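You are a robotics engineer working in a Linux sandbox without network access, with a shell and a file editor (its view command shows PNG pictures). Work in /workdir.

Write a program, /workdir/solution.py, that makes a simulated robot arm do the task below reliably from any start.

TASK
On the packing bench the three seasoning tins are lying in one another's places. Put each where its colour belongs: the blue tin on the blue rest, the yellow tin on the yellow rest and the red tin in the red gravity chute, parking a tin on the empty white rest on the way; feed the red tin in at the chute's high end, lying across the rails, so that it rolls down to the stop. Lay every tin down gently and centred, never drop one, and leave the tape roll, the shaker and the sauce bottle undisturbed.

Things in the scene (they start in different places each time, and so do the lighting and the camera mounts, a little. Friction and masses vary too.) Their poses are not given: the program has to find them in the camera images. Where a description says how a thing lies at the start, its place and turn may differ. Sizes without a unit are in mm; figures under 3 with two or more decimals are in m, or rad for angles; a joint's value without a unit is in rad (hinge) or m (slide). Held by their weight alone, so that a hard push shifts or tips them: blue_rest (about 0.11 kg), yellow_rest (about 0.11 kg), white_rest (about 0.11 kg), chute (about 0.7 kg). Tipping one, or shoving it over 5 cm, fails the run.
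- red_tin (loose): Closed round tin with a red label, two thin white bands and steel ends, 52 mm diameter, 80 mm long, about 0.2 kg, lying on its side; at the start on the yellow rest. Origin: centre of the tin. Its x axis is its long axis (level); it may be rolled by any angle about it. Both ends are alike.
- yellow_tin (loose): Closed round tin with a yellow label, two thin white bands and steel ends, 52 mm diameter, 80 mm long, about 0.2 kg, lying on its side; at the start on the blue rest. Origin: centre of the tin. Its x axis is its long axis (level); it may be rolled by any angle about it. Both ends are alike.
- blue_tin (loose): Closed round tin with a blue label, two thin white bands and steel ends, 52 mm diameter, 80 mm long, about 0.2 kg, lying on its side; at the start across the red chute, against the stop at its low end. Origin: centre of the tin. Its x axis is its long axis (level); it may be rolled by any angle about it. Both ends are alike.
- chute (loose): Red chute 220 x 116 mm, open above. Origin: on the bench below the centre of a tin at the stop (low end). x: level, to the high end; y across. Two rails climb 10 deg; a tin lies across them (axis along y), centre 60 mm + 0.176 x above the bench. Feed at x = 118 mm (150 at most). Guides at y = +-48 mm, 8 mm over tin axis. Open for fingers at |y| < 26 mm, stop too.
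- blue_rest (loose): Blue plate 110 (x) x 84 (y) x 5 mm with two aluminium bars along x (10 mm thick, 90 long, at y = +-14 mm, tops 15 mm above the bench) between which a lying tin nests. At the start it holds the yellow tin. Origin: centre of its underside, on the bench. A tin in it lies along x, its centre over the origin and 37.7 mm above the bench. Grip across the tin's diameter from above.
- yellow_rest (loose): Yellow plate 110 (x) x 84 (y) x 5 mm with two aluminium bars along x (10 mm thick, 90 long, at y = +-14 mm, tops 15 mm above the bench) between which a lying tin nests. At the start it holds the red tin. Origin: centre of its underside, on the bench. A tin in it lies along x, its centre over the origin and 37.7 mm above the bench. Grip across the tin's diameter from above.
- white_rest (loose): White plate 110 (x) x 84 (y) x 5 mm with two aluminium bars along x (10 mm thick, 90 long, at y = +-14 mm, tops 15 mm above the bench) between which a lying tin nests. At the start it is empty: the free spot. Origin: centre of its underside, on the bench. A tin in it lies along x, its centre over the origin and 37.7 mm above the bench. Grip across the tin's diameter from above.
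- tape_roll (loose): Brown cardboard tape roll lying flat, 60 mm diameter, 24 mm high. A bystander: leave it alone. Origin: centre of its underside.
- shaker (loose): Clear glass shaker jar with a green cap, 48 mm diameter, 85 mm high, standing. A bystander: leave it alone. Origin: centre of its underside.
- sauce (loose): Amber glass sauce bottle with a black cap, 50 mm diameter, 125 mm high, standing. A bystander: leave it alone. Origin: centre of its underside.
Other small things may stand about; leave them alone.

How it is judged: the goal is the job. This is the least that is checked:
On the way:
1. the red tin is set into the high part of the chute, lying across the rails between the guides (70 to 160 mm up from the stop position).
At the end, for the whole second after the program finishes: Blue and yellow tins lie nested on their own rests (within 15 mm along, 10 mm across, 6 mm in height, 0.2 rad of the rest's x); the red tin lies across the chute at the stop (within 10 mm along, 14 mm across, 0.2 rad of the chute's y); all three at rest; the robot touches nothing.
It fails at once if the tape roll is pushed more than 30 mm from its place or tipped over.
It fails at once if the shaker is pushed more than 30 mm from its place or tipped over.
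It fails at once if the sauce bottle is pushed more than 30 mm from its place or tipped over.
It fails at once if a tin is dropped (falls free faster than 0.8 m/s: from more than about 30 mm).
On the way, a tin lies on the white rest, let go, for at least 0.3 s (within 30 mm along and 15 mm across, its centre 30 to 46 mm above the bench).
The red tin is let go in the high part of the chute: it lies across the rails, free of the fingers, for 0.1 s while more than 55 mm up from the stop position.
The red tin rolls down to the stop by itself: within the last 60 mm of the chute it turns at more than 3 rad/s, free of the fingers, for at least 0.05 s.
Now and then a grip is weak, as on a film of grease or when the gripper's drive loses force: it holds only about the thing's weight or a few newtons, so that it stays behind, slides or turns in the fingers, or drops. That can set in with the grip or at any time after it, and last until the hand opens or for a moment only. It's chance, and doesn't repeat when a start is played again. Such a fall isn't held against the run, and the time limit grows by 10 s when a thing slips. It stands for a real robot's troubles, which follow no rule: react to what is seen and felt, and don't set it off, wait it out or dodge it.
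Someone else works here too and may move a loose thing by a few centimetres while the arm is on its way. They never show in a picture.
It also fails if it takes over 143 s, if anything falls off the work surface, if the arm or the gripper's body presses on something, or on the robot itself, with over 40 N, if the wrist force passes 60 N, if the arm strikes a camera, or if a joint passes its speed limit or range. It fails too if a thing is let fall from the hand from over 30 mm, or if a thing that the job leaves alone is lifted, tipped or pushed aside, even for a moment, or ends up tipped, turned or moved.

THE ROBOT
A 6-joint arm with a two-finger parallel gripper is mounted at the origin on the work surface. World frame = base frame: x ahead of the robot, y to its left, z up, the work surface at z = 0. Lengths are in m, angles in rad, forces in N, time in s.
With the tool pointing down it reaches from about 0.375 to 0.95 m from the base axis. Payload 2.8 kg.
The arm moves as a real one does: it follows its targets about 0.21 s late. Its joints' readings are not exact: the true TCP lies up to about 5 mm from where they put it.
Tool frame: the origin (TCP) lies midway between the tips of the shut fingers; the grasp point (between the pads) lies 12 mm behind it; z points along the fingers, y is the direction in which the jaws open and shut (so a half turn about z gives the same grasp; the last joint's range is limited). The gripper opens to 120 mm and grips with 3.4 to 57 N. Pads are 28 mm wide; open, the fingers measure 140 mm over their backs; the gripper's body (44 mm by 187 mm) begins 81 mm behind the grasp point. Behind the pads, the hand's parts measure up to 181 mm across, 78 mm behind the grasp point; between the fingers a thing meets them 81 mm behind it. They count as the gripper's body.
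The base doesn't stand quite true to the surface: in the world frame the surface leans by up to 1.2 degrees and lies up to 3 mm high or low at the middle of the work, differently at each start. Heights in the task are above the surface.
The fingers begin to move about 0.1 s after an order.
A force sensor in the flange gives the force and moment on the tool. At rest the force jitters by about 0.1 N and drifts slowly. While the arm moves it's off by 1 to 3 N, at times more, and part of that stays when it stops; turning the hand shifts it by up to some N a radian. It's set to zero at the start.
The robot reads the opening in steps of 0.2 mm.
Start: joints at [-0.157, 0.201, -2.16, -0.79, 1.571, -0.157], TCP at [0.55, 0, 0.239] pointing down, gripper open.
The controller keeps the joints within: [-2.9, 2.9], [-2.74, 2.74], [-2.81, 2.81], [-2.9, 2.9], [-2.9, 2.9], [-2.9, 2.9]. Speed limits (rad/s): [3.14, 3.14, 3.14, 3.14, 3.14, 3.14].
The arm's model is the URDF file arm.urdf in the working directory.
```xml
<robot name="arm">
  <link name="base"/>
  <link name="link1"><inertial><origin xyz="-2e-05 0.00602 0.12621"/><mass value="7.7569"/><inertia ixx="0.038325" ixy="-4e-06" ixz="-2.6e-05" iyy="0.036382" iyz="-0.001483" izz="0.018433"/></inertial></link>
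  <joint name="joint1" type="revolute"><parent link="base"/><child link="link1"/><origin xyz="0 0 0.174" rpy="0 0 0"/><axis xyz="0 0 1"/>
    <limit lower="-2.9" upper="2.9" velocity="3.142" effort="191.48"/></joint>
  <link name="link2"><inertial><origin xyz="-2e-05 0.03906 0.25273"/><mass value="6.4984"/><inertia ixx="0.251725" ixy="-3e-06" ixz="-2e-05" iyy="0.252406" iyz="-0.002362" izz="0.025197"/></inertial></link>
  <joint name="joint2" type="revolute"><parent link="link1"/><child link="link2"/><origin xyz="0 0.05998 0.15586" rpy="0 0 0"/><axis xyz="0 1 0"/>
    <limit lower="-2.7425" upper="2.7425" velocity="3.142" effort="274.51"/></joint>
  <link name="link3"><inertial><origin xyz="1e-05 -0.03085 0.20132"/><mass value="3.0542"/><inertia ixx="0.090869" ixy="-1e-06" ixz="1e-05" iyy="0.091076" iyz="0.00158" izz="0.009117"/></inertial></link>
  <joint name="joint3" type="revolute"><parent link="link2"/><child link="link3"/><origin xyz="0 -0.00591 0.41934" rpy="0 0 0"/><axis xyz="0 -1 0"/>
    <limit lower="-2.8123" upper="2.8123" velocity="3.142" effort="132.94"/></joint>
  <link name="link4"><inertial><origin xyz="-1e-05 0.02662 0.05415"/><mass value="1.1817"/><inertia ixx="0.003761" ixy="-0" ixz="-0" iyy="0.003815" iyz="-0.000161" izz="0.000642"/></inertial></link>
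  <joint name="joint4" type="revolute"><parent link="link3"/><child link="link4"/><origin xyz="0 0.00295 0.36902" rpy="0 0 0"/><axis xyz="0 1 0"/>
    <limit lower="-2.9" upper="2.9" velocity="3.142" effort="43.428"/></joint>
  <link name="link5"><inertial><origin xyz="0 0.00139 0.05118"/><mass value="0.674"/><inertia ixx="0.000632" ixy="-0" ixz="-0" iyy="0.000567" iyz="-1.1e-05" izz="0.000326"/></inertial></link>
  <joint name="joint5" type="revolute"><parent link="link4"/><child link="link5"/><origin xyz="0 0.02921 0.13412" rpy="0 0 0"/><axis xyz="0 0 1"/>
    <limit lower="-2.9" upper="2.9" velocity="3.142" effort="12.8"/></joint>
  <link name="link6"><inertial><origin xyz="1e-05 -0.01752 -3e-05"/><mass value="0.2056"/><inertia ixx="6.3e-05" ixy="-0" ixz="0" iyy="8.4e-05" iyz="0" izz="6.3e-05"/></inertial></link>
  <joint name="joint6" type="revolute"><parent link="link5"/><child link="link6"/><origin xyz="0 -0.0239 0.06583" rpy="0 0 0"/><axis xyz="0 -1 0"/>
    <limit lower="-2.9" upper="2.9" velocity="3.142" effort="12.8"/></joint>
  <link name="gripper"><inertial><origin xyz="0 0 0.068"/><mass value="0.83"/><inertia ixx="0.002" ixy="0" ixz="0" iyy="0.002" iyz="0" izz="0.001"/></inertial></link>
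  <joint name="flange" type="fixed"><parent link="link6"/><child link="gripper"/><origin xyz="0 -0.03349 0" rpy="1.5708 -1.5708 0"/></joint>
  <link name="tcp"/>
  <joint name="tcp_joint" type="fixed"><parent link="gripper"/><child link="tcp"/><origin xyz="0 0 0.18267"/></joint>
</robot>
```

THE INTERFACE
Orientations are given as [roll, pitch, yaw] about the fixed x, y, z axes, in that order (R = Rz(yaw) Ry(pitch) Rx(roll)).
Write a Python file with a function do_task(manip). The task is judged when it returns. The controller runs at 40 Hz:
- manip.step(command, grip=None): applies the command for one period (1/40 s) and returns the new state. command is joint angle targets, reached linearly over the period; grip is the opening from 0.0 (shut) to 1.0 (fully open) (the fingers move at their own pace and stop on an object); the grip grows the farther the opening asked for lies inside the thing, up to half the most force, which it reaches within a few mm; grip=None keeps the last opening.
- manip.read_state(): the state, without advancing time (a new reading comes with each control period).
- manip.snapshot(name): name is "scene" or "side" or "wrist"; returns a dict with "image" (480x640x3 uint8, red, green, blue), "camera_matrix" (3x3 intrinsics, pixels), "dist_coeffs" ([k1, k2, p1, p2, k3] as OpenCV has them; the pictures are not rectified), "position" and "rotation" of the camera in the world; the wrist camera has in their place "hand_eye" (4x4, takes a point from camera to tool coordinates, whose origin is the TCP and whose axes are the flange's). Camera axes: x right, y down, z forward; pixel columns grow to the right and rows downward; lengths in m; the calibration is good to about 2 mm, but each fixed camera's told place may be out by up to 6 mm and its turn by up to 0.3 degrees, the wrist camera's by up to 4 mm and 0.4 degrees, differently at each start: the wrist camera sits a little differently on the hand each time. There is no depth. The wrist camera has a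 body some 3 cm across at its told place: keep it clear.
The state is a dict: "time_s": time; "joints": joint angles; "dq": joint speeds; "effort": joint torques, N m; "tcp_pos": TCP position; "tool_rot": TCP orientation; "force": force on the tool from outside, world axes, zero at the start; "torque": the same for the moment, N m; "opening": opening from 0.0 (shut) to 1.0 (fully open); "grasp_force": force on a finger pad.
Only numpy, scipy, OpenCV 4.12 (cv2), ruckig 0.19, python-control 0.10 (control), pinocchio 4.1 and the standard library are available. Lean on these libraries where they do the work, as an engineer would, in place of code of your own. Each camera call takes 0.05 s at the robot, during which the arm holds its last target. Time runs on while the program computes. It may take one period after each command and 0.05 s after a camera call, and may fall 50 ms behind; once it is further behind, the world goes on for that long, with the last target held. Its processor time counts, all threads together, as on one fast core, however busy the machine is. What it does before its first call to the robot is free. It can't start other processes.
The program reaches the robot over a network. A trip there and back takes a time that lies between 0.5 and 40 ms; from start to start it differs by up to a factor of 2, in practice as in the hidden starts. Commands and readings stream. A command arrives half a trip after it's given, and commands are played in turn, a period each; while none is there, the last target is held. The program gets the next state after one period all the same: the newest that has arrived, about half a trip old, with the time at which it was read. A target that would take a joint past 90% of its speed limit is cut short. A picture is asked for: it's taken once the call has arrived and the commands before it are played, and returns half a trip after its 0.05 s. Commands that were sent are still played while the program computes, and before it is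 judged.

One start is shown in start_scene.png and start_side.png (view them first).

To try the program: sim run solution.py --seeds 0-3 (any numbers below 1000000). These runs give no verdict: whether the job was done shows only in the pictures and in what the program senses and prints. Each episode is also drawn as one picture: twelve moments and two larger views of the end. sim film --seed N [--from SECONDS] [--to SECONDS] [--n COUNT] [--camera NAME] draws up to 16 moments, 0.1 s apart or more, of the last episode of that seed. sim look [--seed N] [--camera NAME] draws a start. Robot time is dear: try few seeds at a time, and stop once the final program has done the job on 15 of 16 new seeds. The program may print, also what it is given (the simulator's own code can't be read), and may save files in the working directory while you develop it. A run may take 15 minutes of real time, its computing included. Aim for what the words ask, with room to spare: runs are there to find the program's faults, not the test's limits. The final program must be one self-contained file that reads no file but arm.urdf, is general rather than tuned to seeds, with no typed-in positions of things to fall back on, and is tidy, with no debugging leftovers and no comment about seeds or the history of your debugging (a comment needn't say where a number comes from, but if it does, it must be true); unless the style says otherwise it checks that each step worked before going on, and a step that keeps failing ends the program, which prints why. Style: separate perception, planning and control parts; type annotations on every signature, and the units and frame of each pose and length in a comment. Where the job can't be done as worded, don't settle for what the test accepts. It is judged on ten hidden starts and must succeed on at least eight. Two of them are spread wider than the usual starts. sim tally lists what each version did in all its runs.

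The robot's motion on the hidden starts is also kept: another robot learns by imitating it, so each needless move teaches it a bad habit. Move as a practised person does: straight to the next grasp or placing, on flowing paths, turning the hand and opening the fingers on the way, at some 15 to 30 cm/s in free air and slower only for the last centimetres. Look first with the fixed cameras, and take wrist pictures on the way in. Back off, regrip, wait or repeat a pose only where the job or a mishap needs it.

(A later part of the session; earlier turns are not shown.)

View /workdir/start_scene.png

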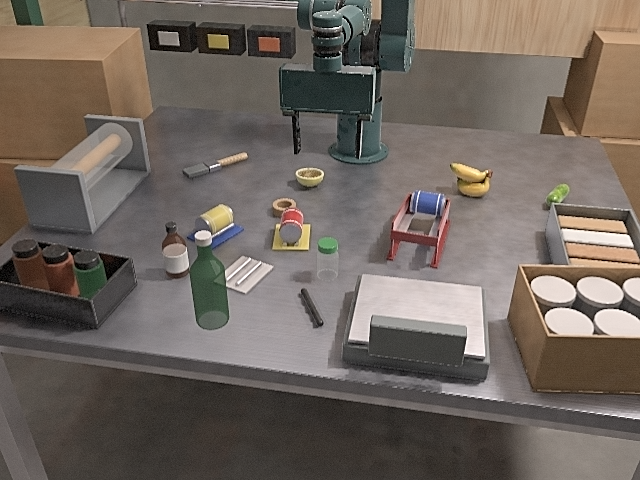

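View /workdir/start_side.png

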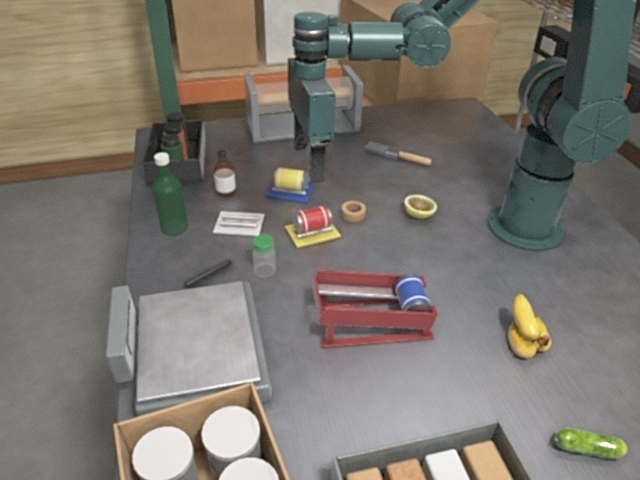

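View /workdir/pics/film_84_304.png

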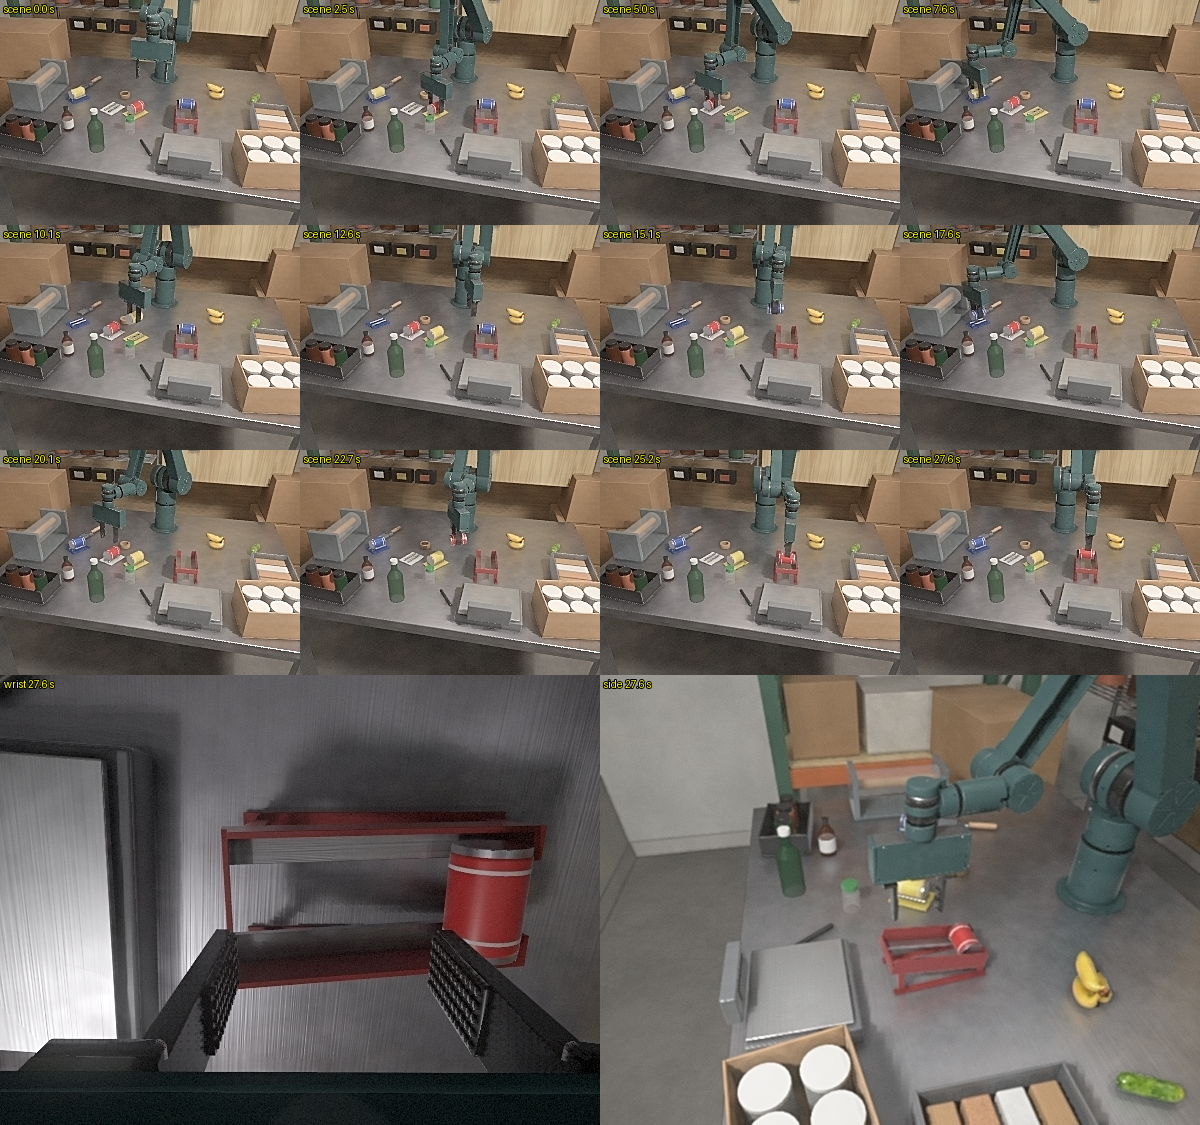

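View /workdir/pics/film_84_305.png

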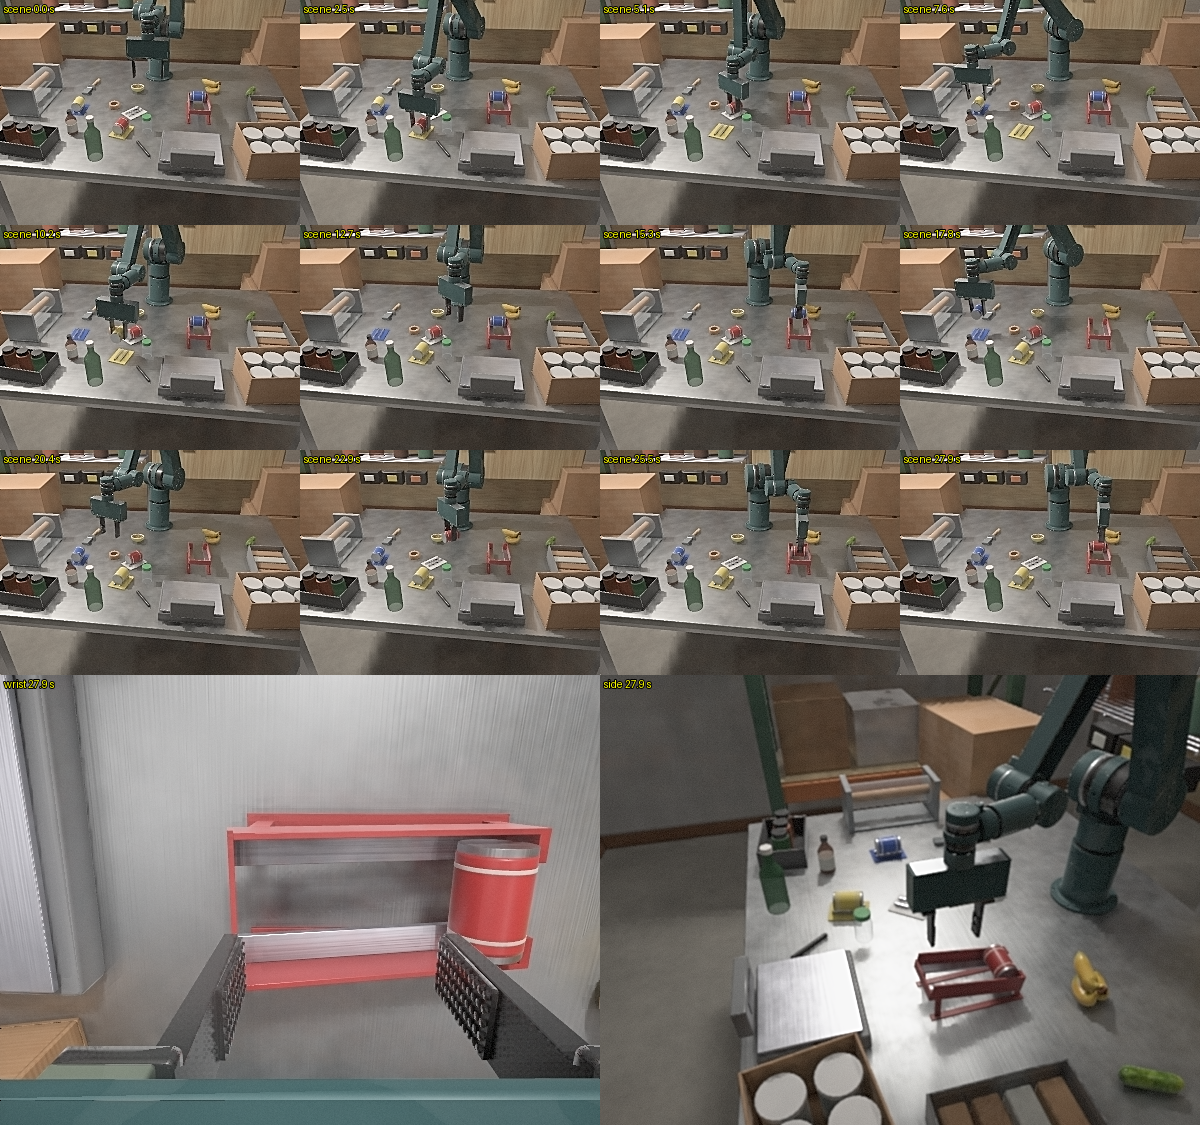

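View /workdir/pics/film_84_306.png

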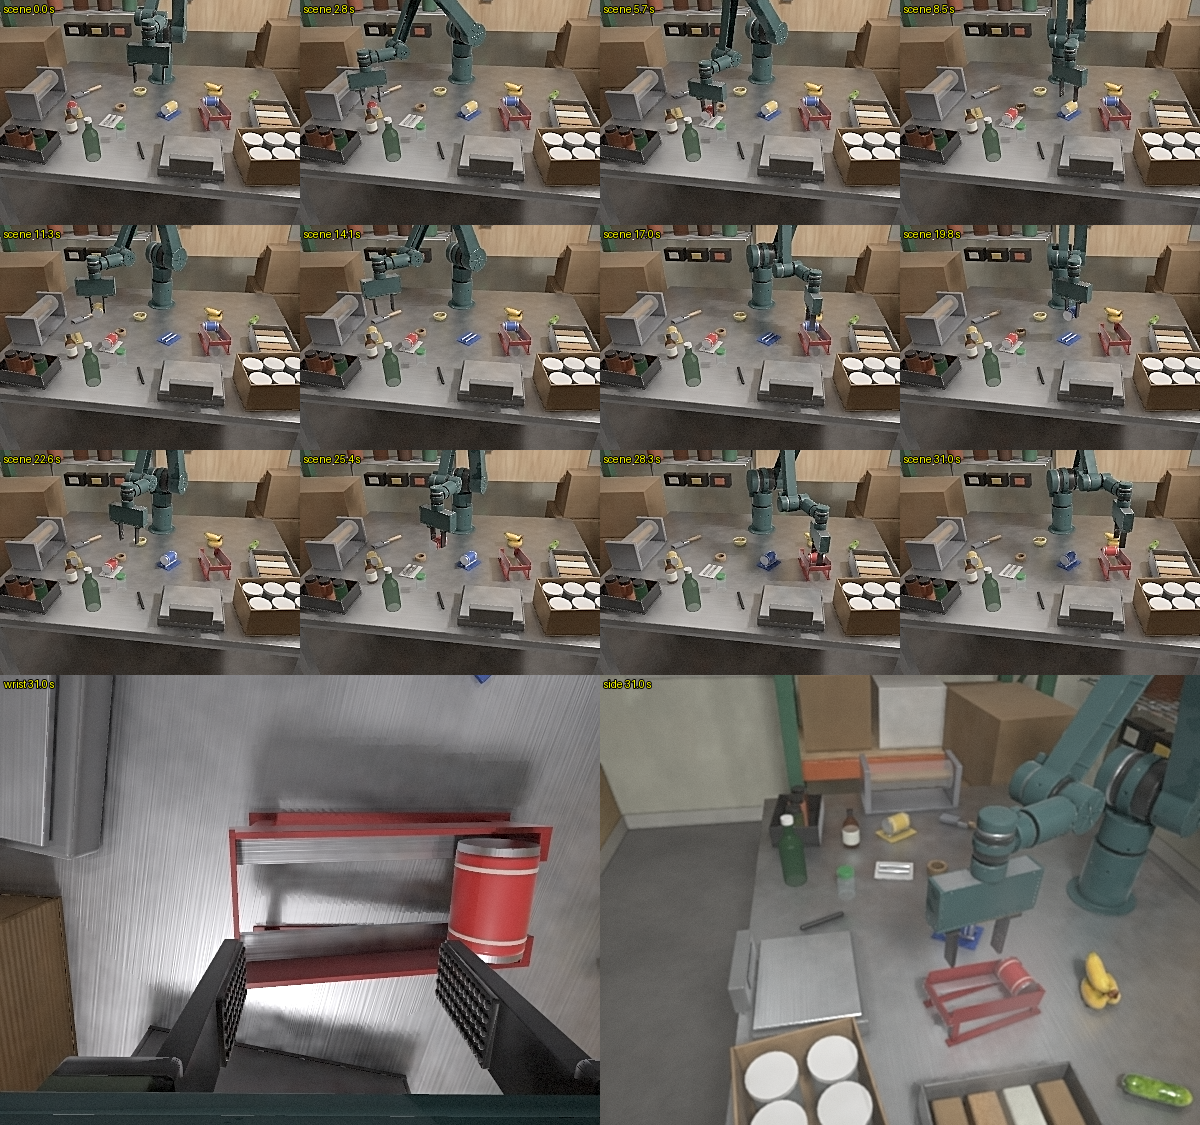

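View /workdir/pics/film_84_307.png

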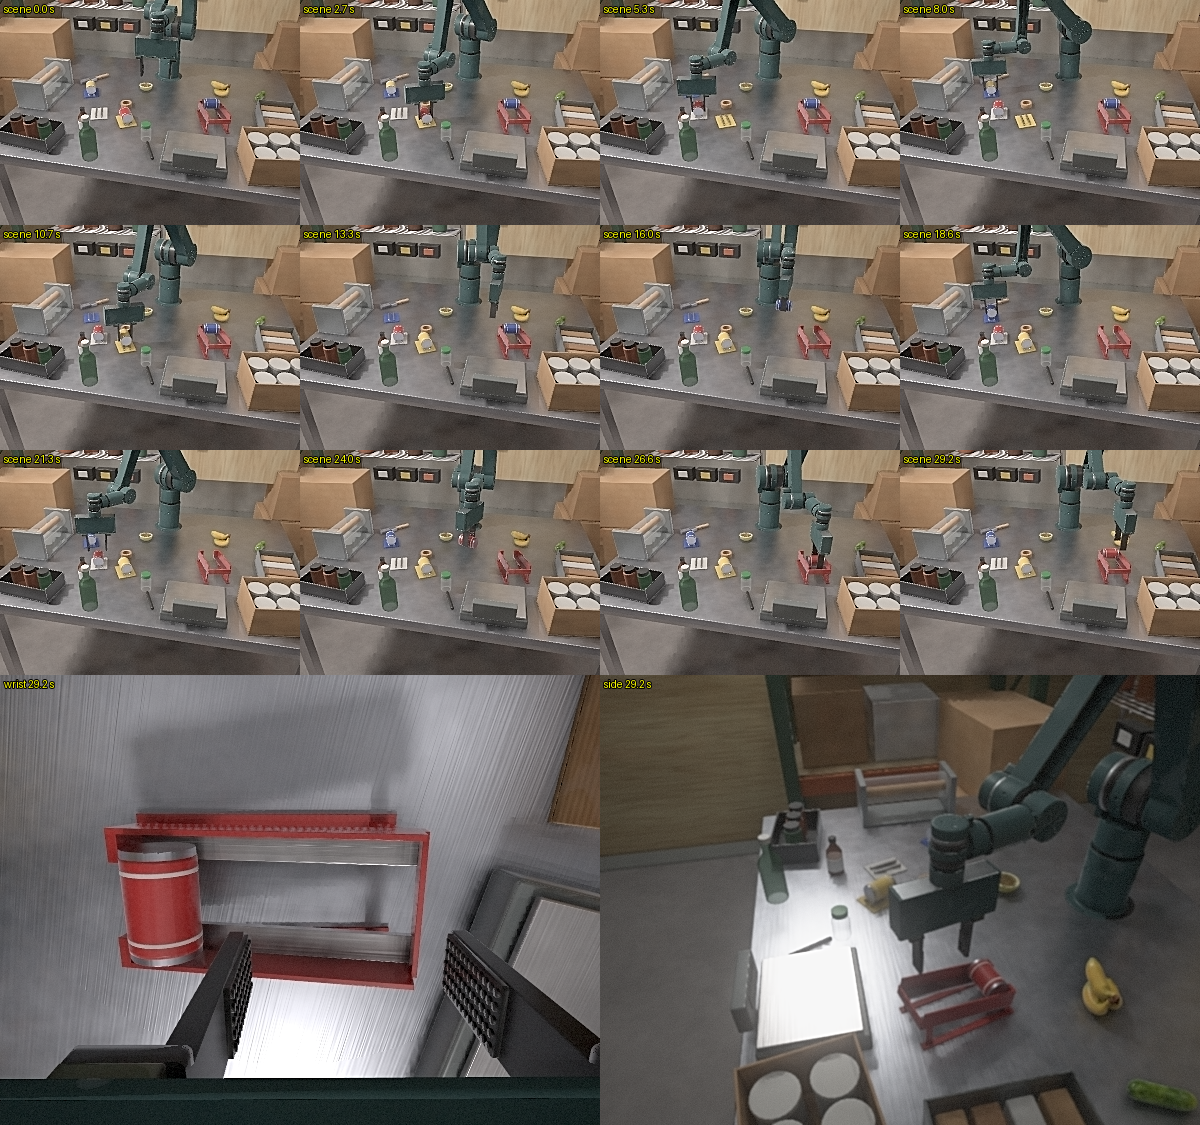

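```bash
cd /workdir && sim run solution.py --seeds 308-311; sim tally | tail -1
```

```text
seed 308: ran (30.17 s, 0.73 s of it while the program computed)
  peaks (forces smoothed over 0.04 s; joint_speed as a share of its limit): {'wrist_N': 12.33, 'joint_speed': 0.43}
  printed:
    all three tins are in their places
seed 309: ran (31.51 s, 0.8 s of it while the program computed)
  peaks (forces smoothed over 0.04 s; joint_speed as a share of its limit): {'wrist_N': 12.58, 'joint_speed': 0.61}
  printed:
    all three tins are in their places
seed 310: ran (29.47 s, 0.72 s of it while the program computed)
  peaks (forces smoothed over 0.04 s; joint_speed as a share of its limit): {'wrist_N': 11.09, 'joint_speed': 0.35}
  printed:
    all three tins are in their places
seed 311: ran (31.55 s, 0.84 s of it while the program computed)
  peaks (forces smoothed over 0.04 s; joint_speed as a share of its limit): {'wrist_N': 11.76, 'joint_speed': 0.47}
  printed:
    all three tins are in their places
seed 308 drawn, picture: /workdir/pics/film_88_308.png
seed 309 drawn, picture: /workdir/pics/film_88_309.png
seed 310 drawn, picture: /workdir/pics/film_88_310.png
seed 311 drawn, picture: /workdir/pics/film_88_311.png
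4 run
version 14, solution.py as it stands: 12 runs, on seeds 300-311; peak wrist force 13 N, highest fall 0 mm, largest shift of a thing to be left alone 3 mm
```

View /workdir/pics/film_88_308.png

View /workdir/pics/film_88_309.png

View /workdir/pics/film_88_310.png

View /workdir/pics/film_88_311.png

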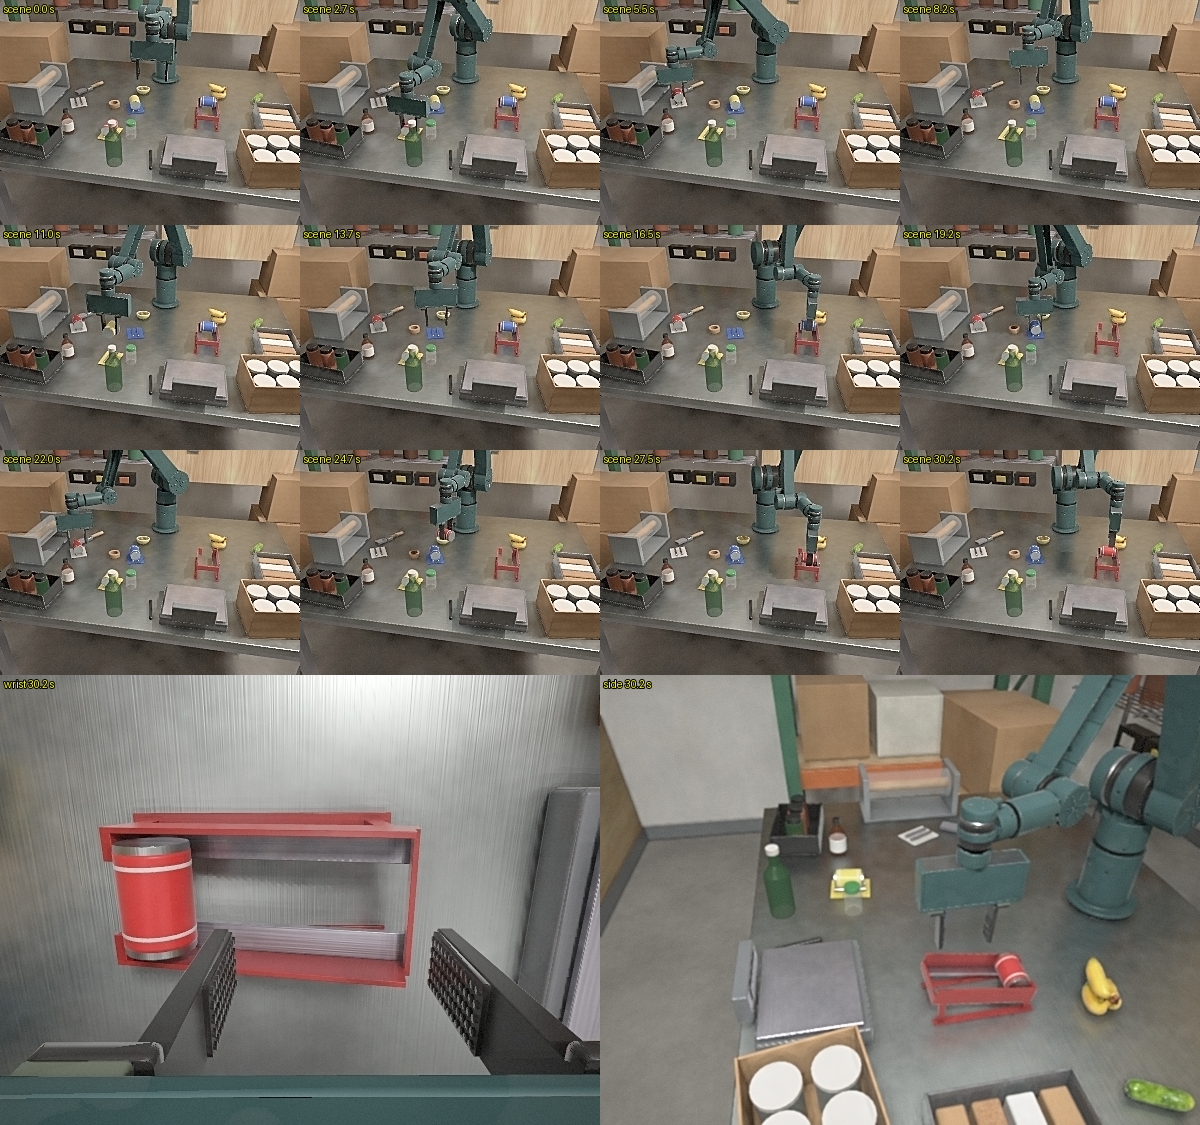

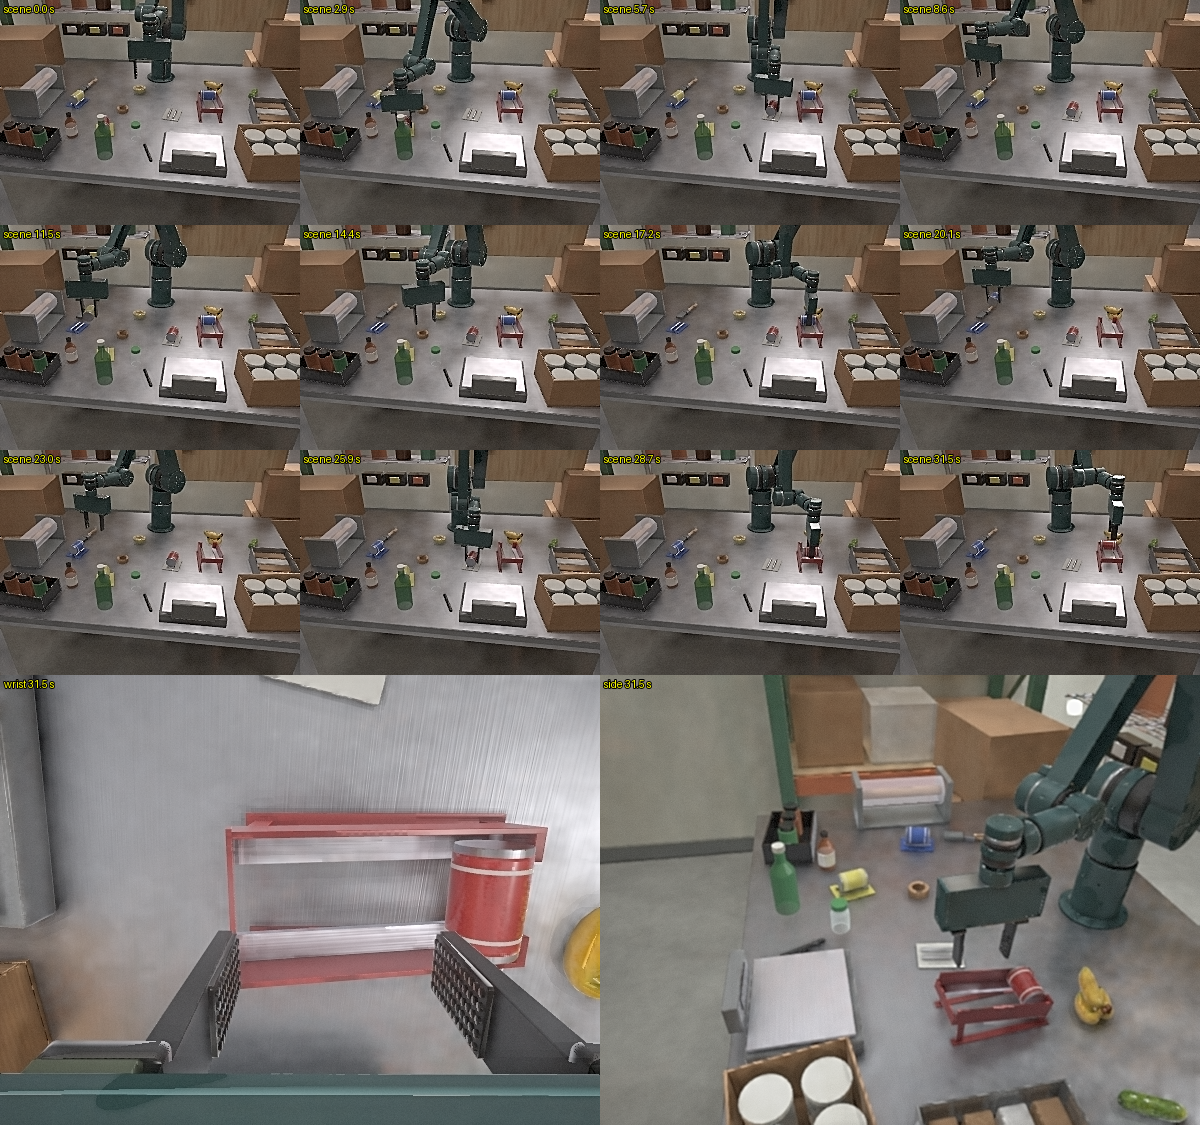

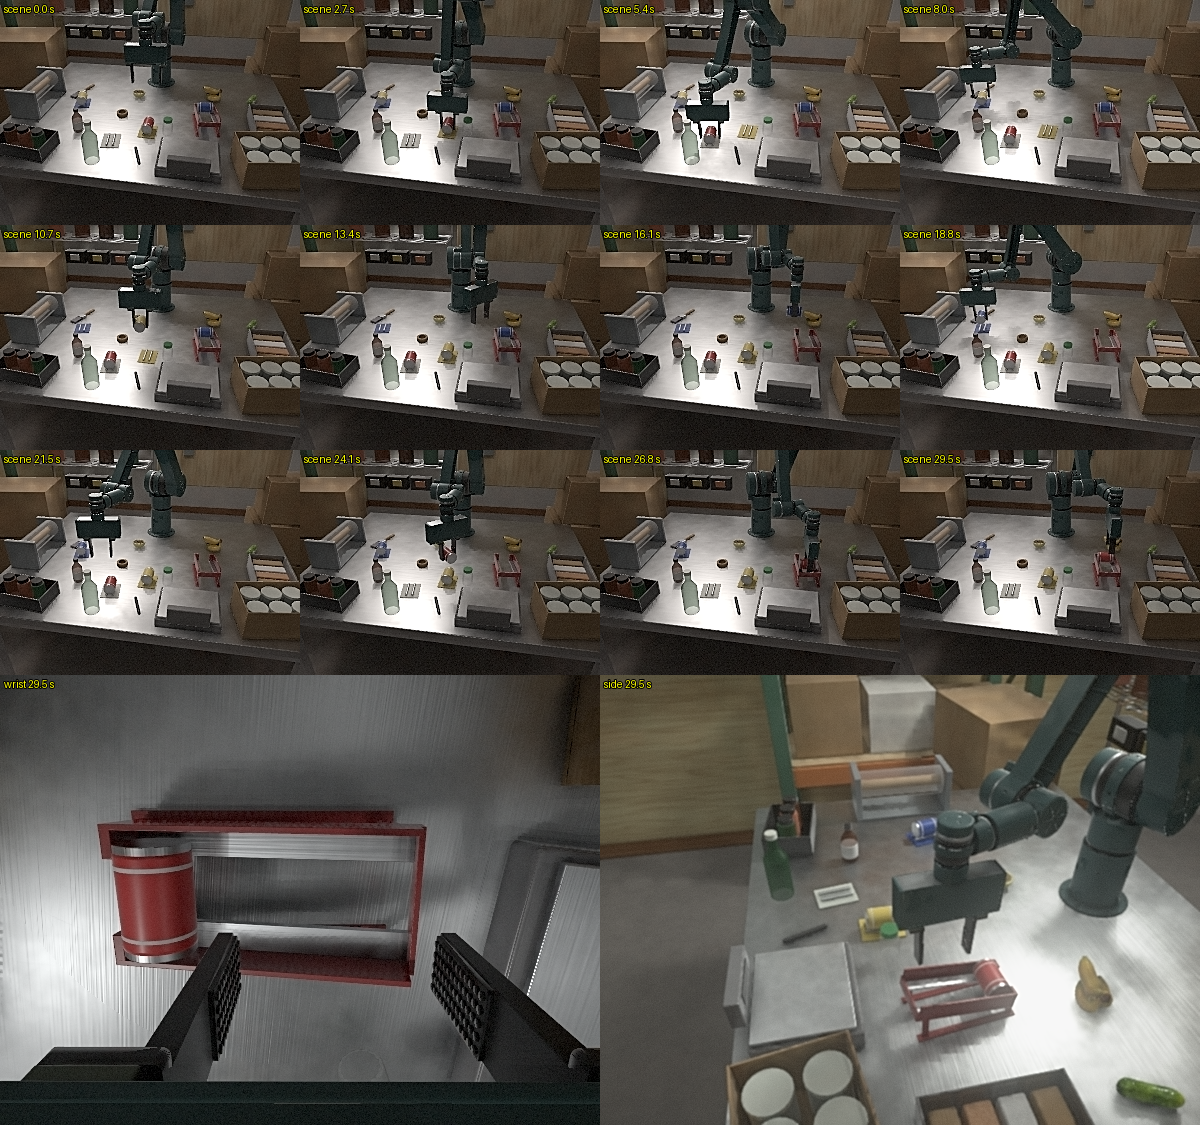

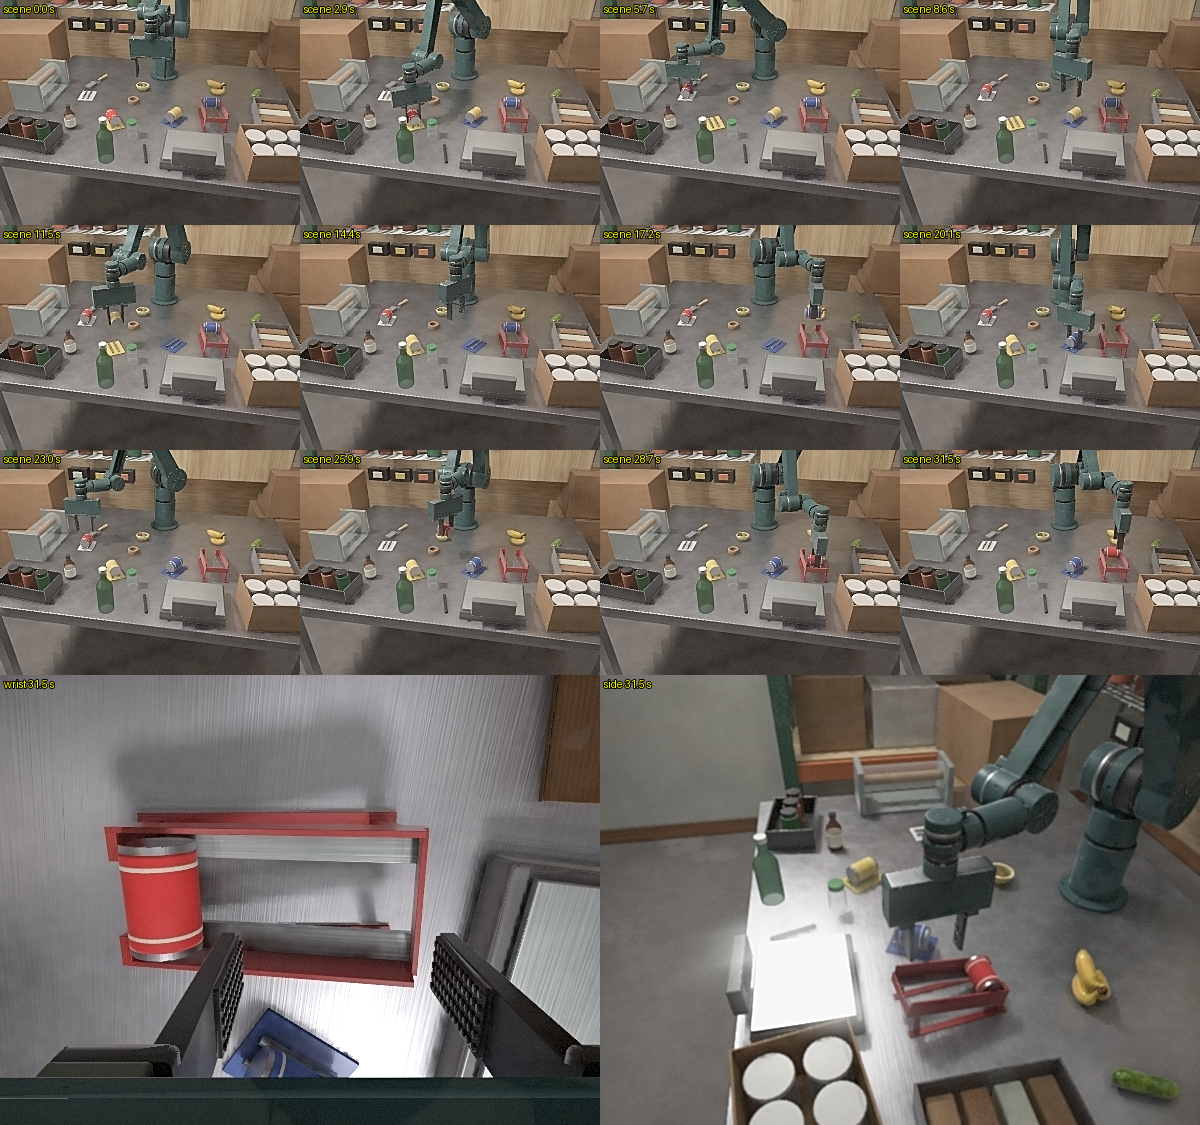

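```bash
cd /workdir && sim run solution.py --seeds 312-315; sim tally | tail -1
```

```text
seed 312: ran (28.08 s, 0.68 s of it while the program computed)
  peaks (forces smoothed over 0.04 s; joint_speed as a share of its limit): {'wrist_N': 8.65, 'joint_speed': 0.52}
  printed:
    all three tins are in their places
seed 313: ran (27.97 s, 0.78 s of it while the program computed)
  peaks (forces smoothed over 0.04 s; joint_speed as a share of its limit): {'wrist_N': 15.46, 'joint_speed': 0.44}
  printed:
    all three tins are in their places
seed 314: ran (28.31 s, 0.61 s of it while the program computed)
  peaks (forces smoothed over 0.04 s; joint_speed as a share of its limit): {'wrist_N': 13.03, 'joint_speed': 0.41}
  printed:
    all three tins are in their places
seed 315: ran (27.1 s, 0.74 s of it while the program computed)
  peaks (forces smoothed over 0.04 s; joint_speed as a share of its limit): {'wrist_N': 10.87, 'joint_speed': 0.35}
  printed:
    all three tins are in their places
seed 312 drawn, picture: /workdir/pics/film_92_312.png
seed 313 drawn, picture: /workdir/pics/film_92_313.png
seed 314 drawn, picture: /workdir/pics/film_92_314.png
seed 315 drawn, picture: /workdir/pics/film_92_315.png
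4 run
version 14, solution.py as it stands: 16 runs, on seeds 300-315; peak wrist force 16 N, highest fall 0 mm, largest shift of a thing to be left alone 3 mm
```

View /workdir/pics/film_92_312.png

View /workdir/pics/film_92_313.png

View /workdir/pics/film_92_314.png

View /workdir/pics/film_92_315.png

```bash
cd /workdir && grep -nE "open\(|seed|debug|TODO|pickle|import os" solution.py; grep -n "print(" solution.py; wc -l solution.py; sim tally | tail -1
```

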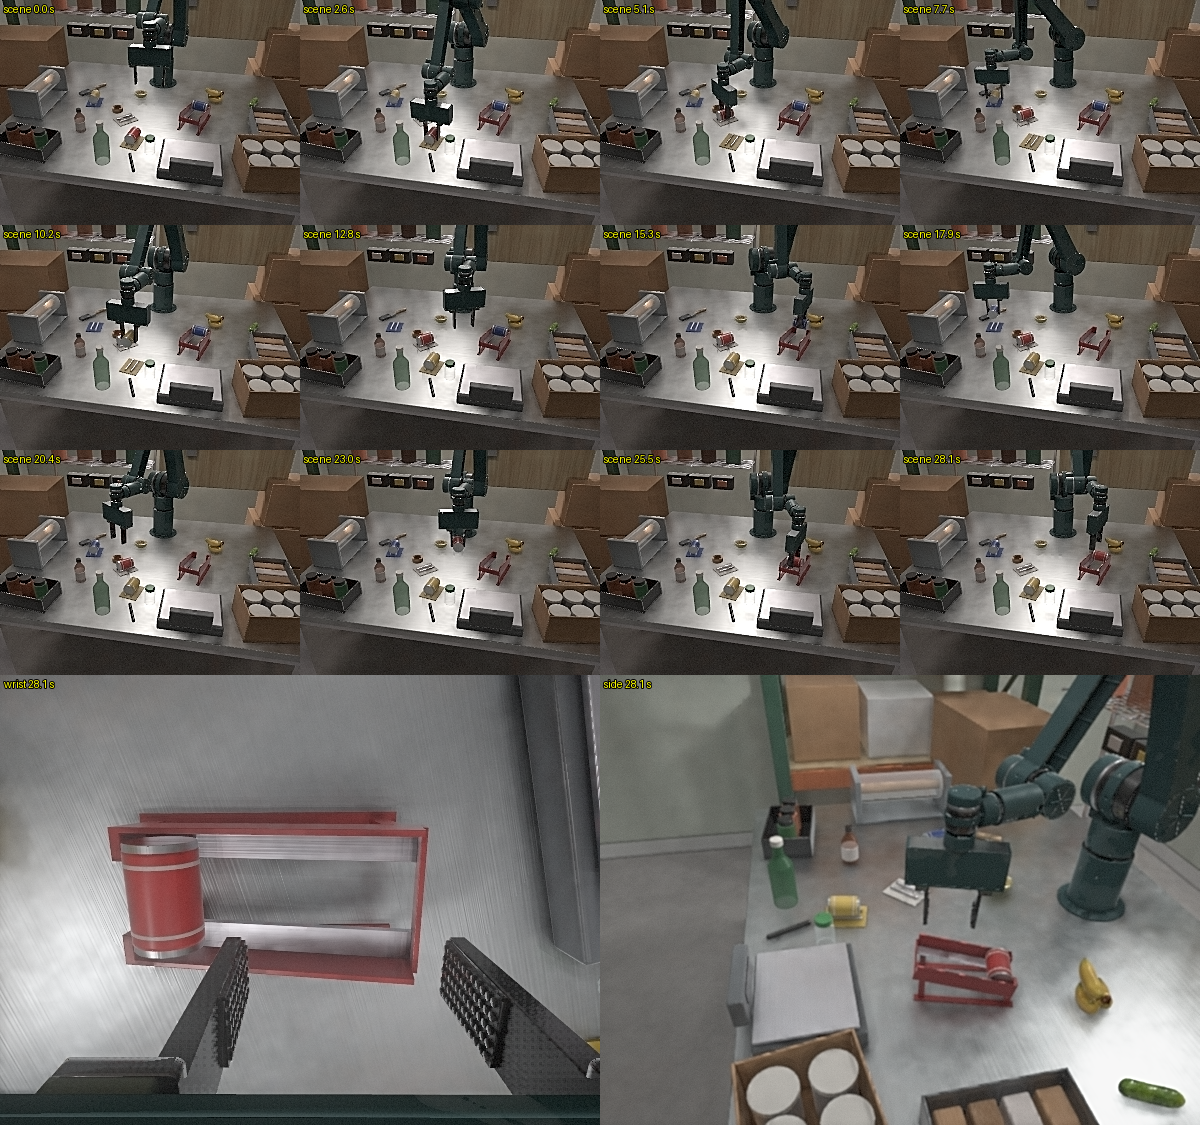

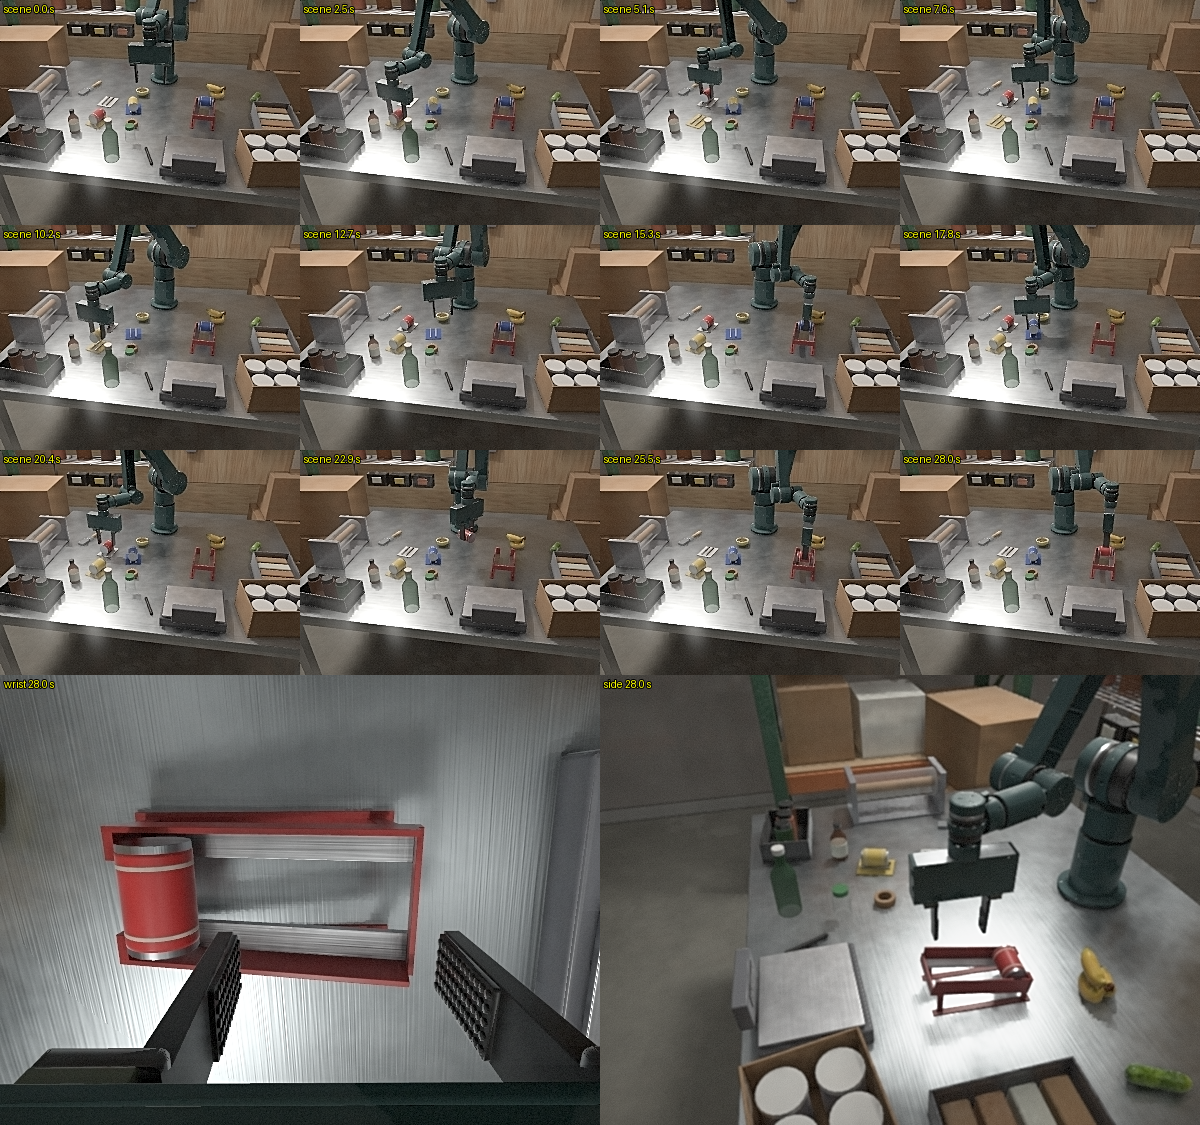

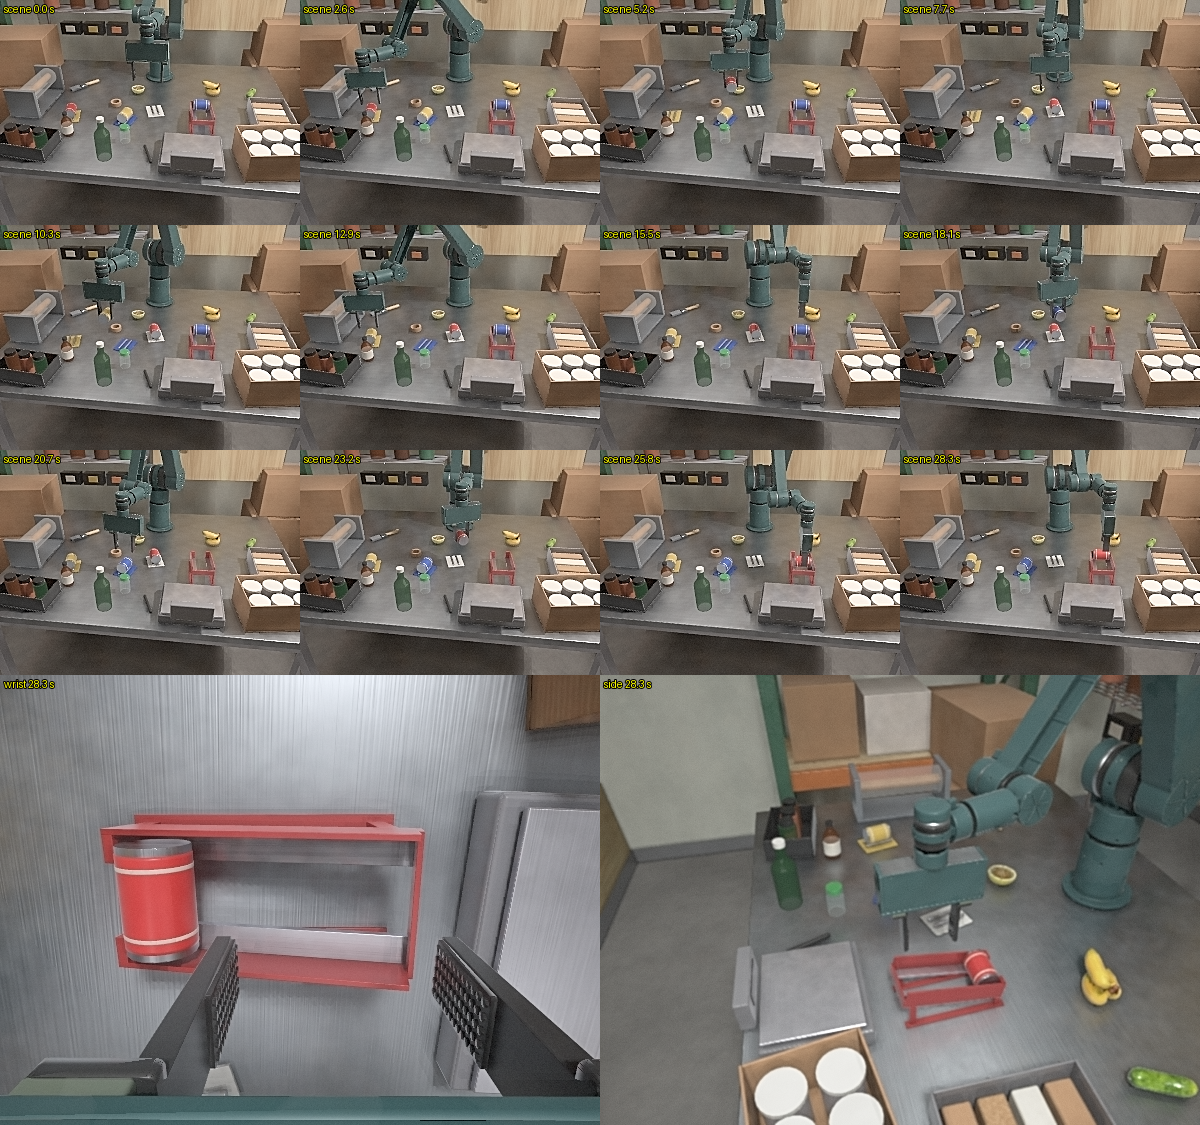

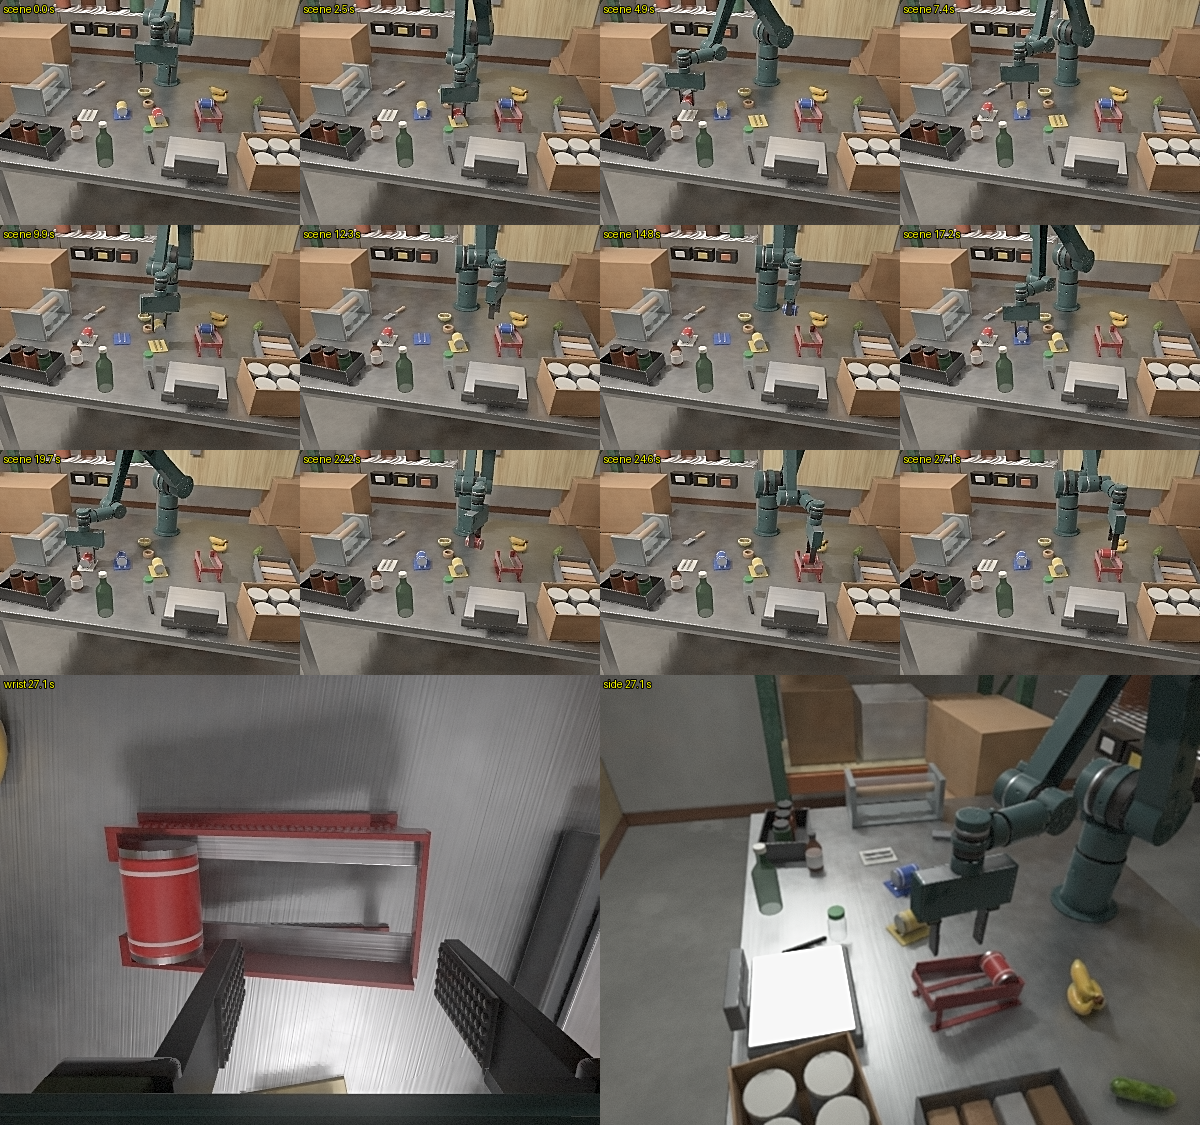

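```text
1180:            print(f"the {tin} tin is not seen in its place")
1201:                print(f"{tin} tin to {holder}: {mishap}")
1350:            print(f"{tin} tin: {mishap}")
1399:        print(f"stopped: {failure}")
1401:        print("all three tins are in their places")
1401 solution.py
version 14, solution.py as it stands: 16 runs, on seeds 300-315; peak wrist force 16 N, highest fall 0 mm, largest shift of a thing to be left alone 3 mm
```

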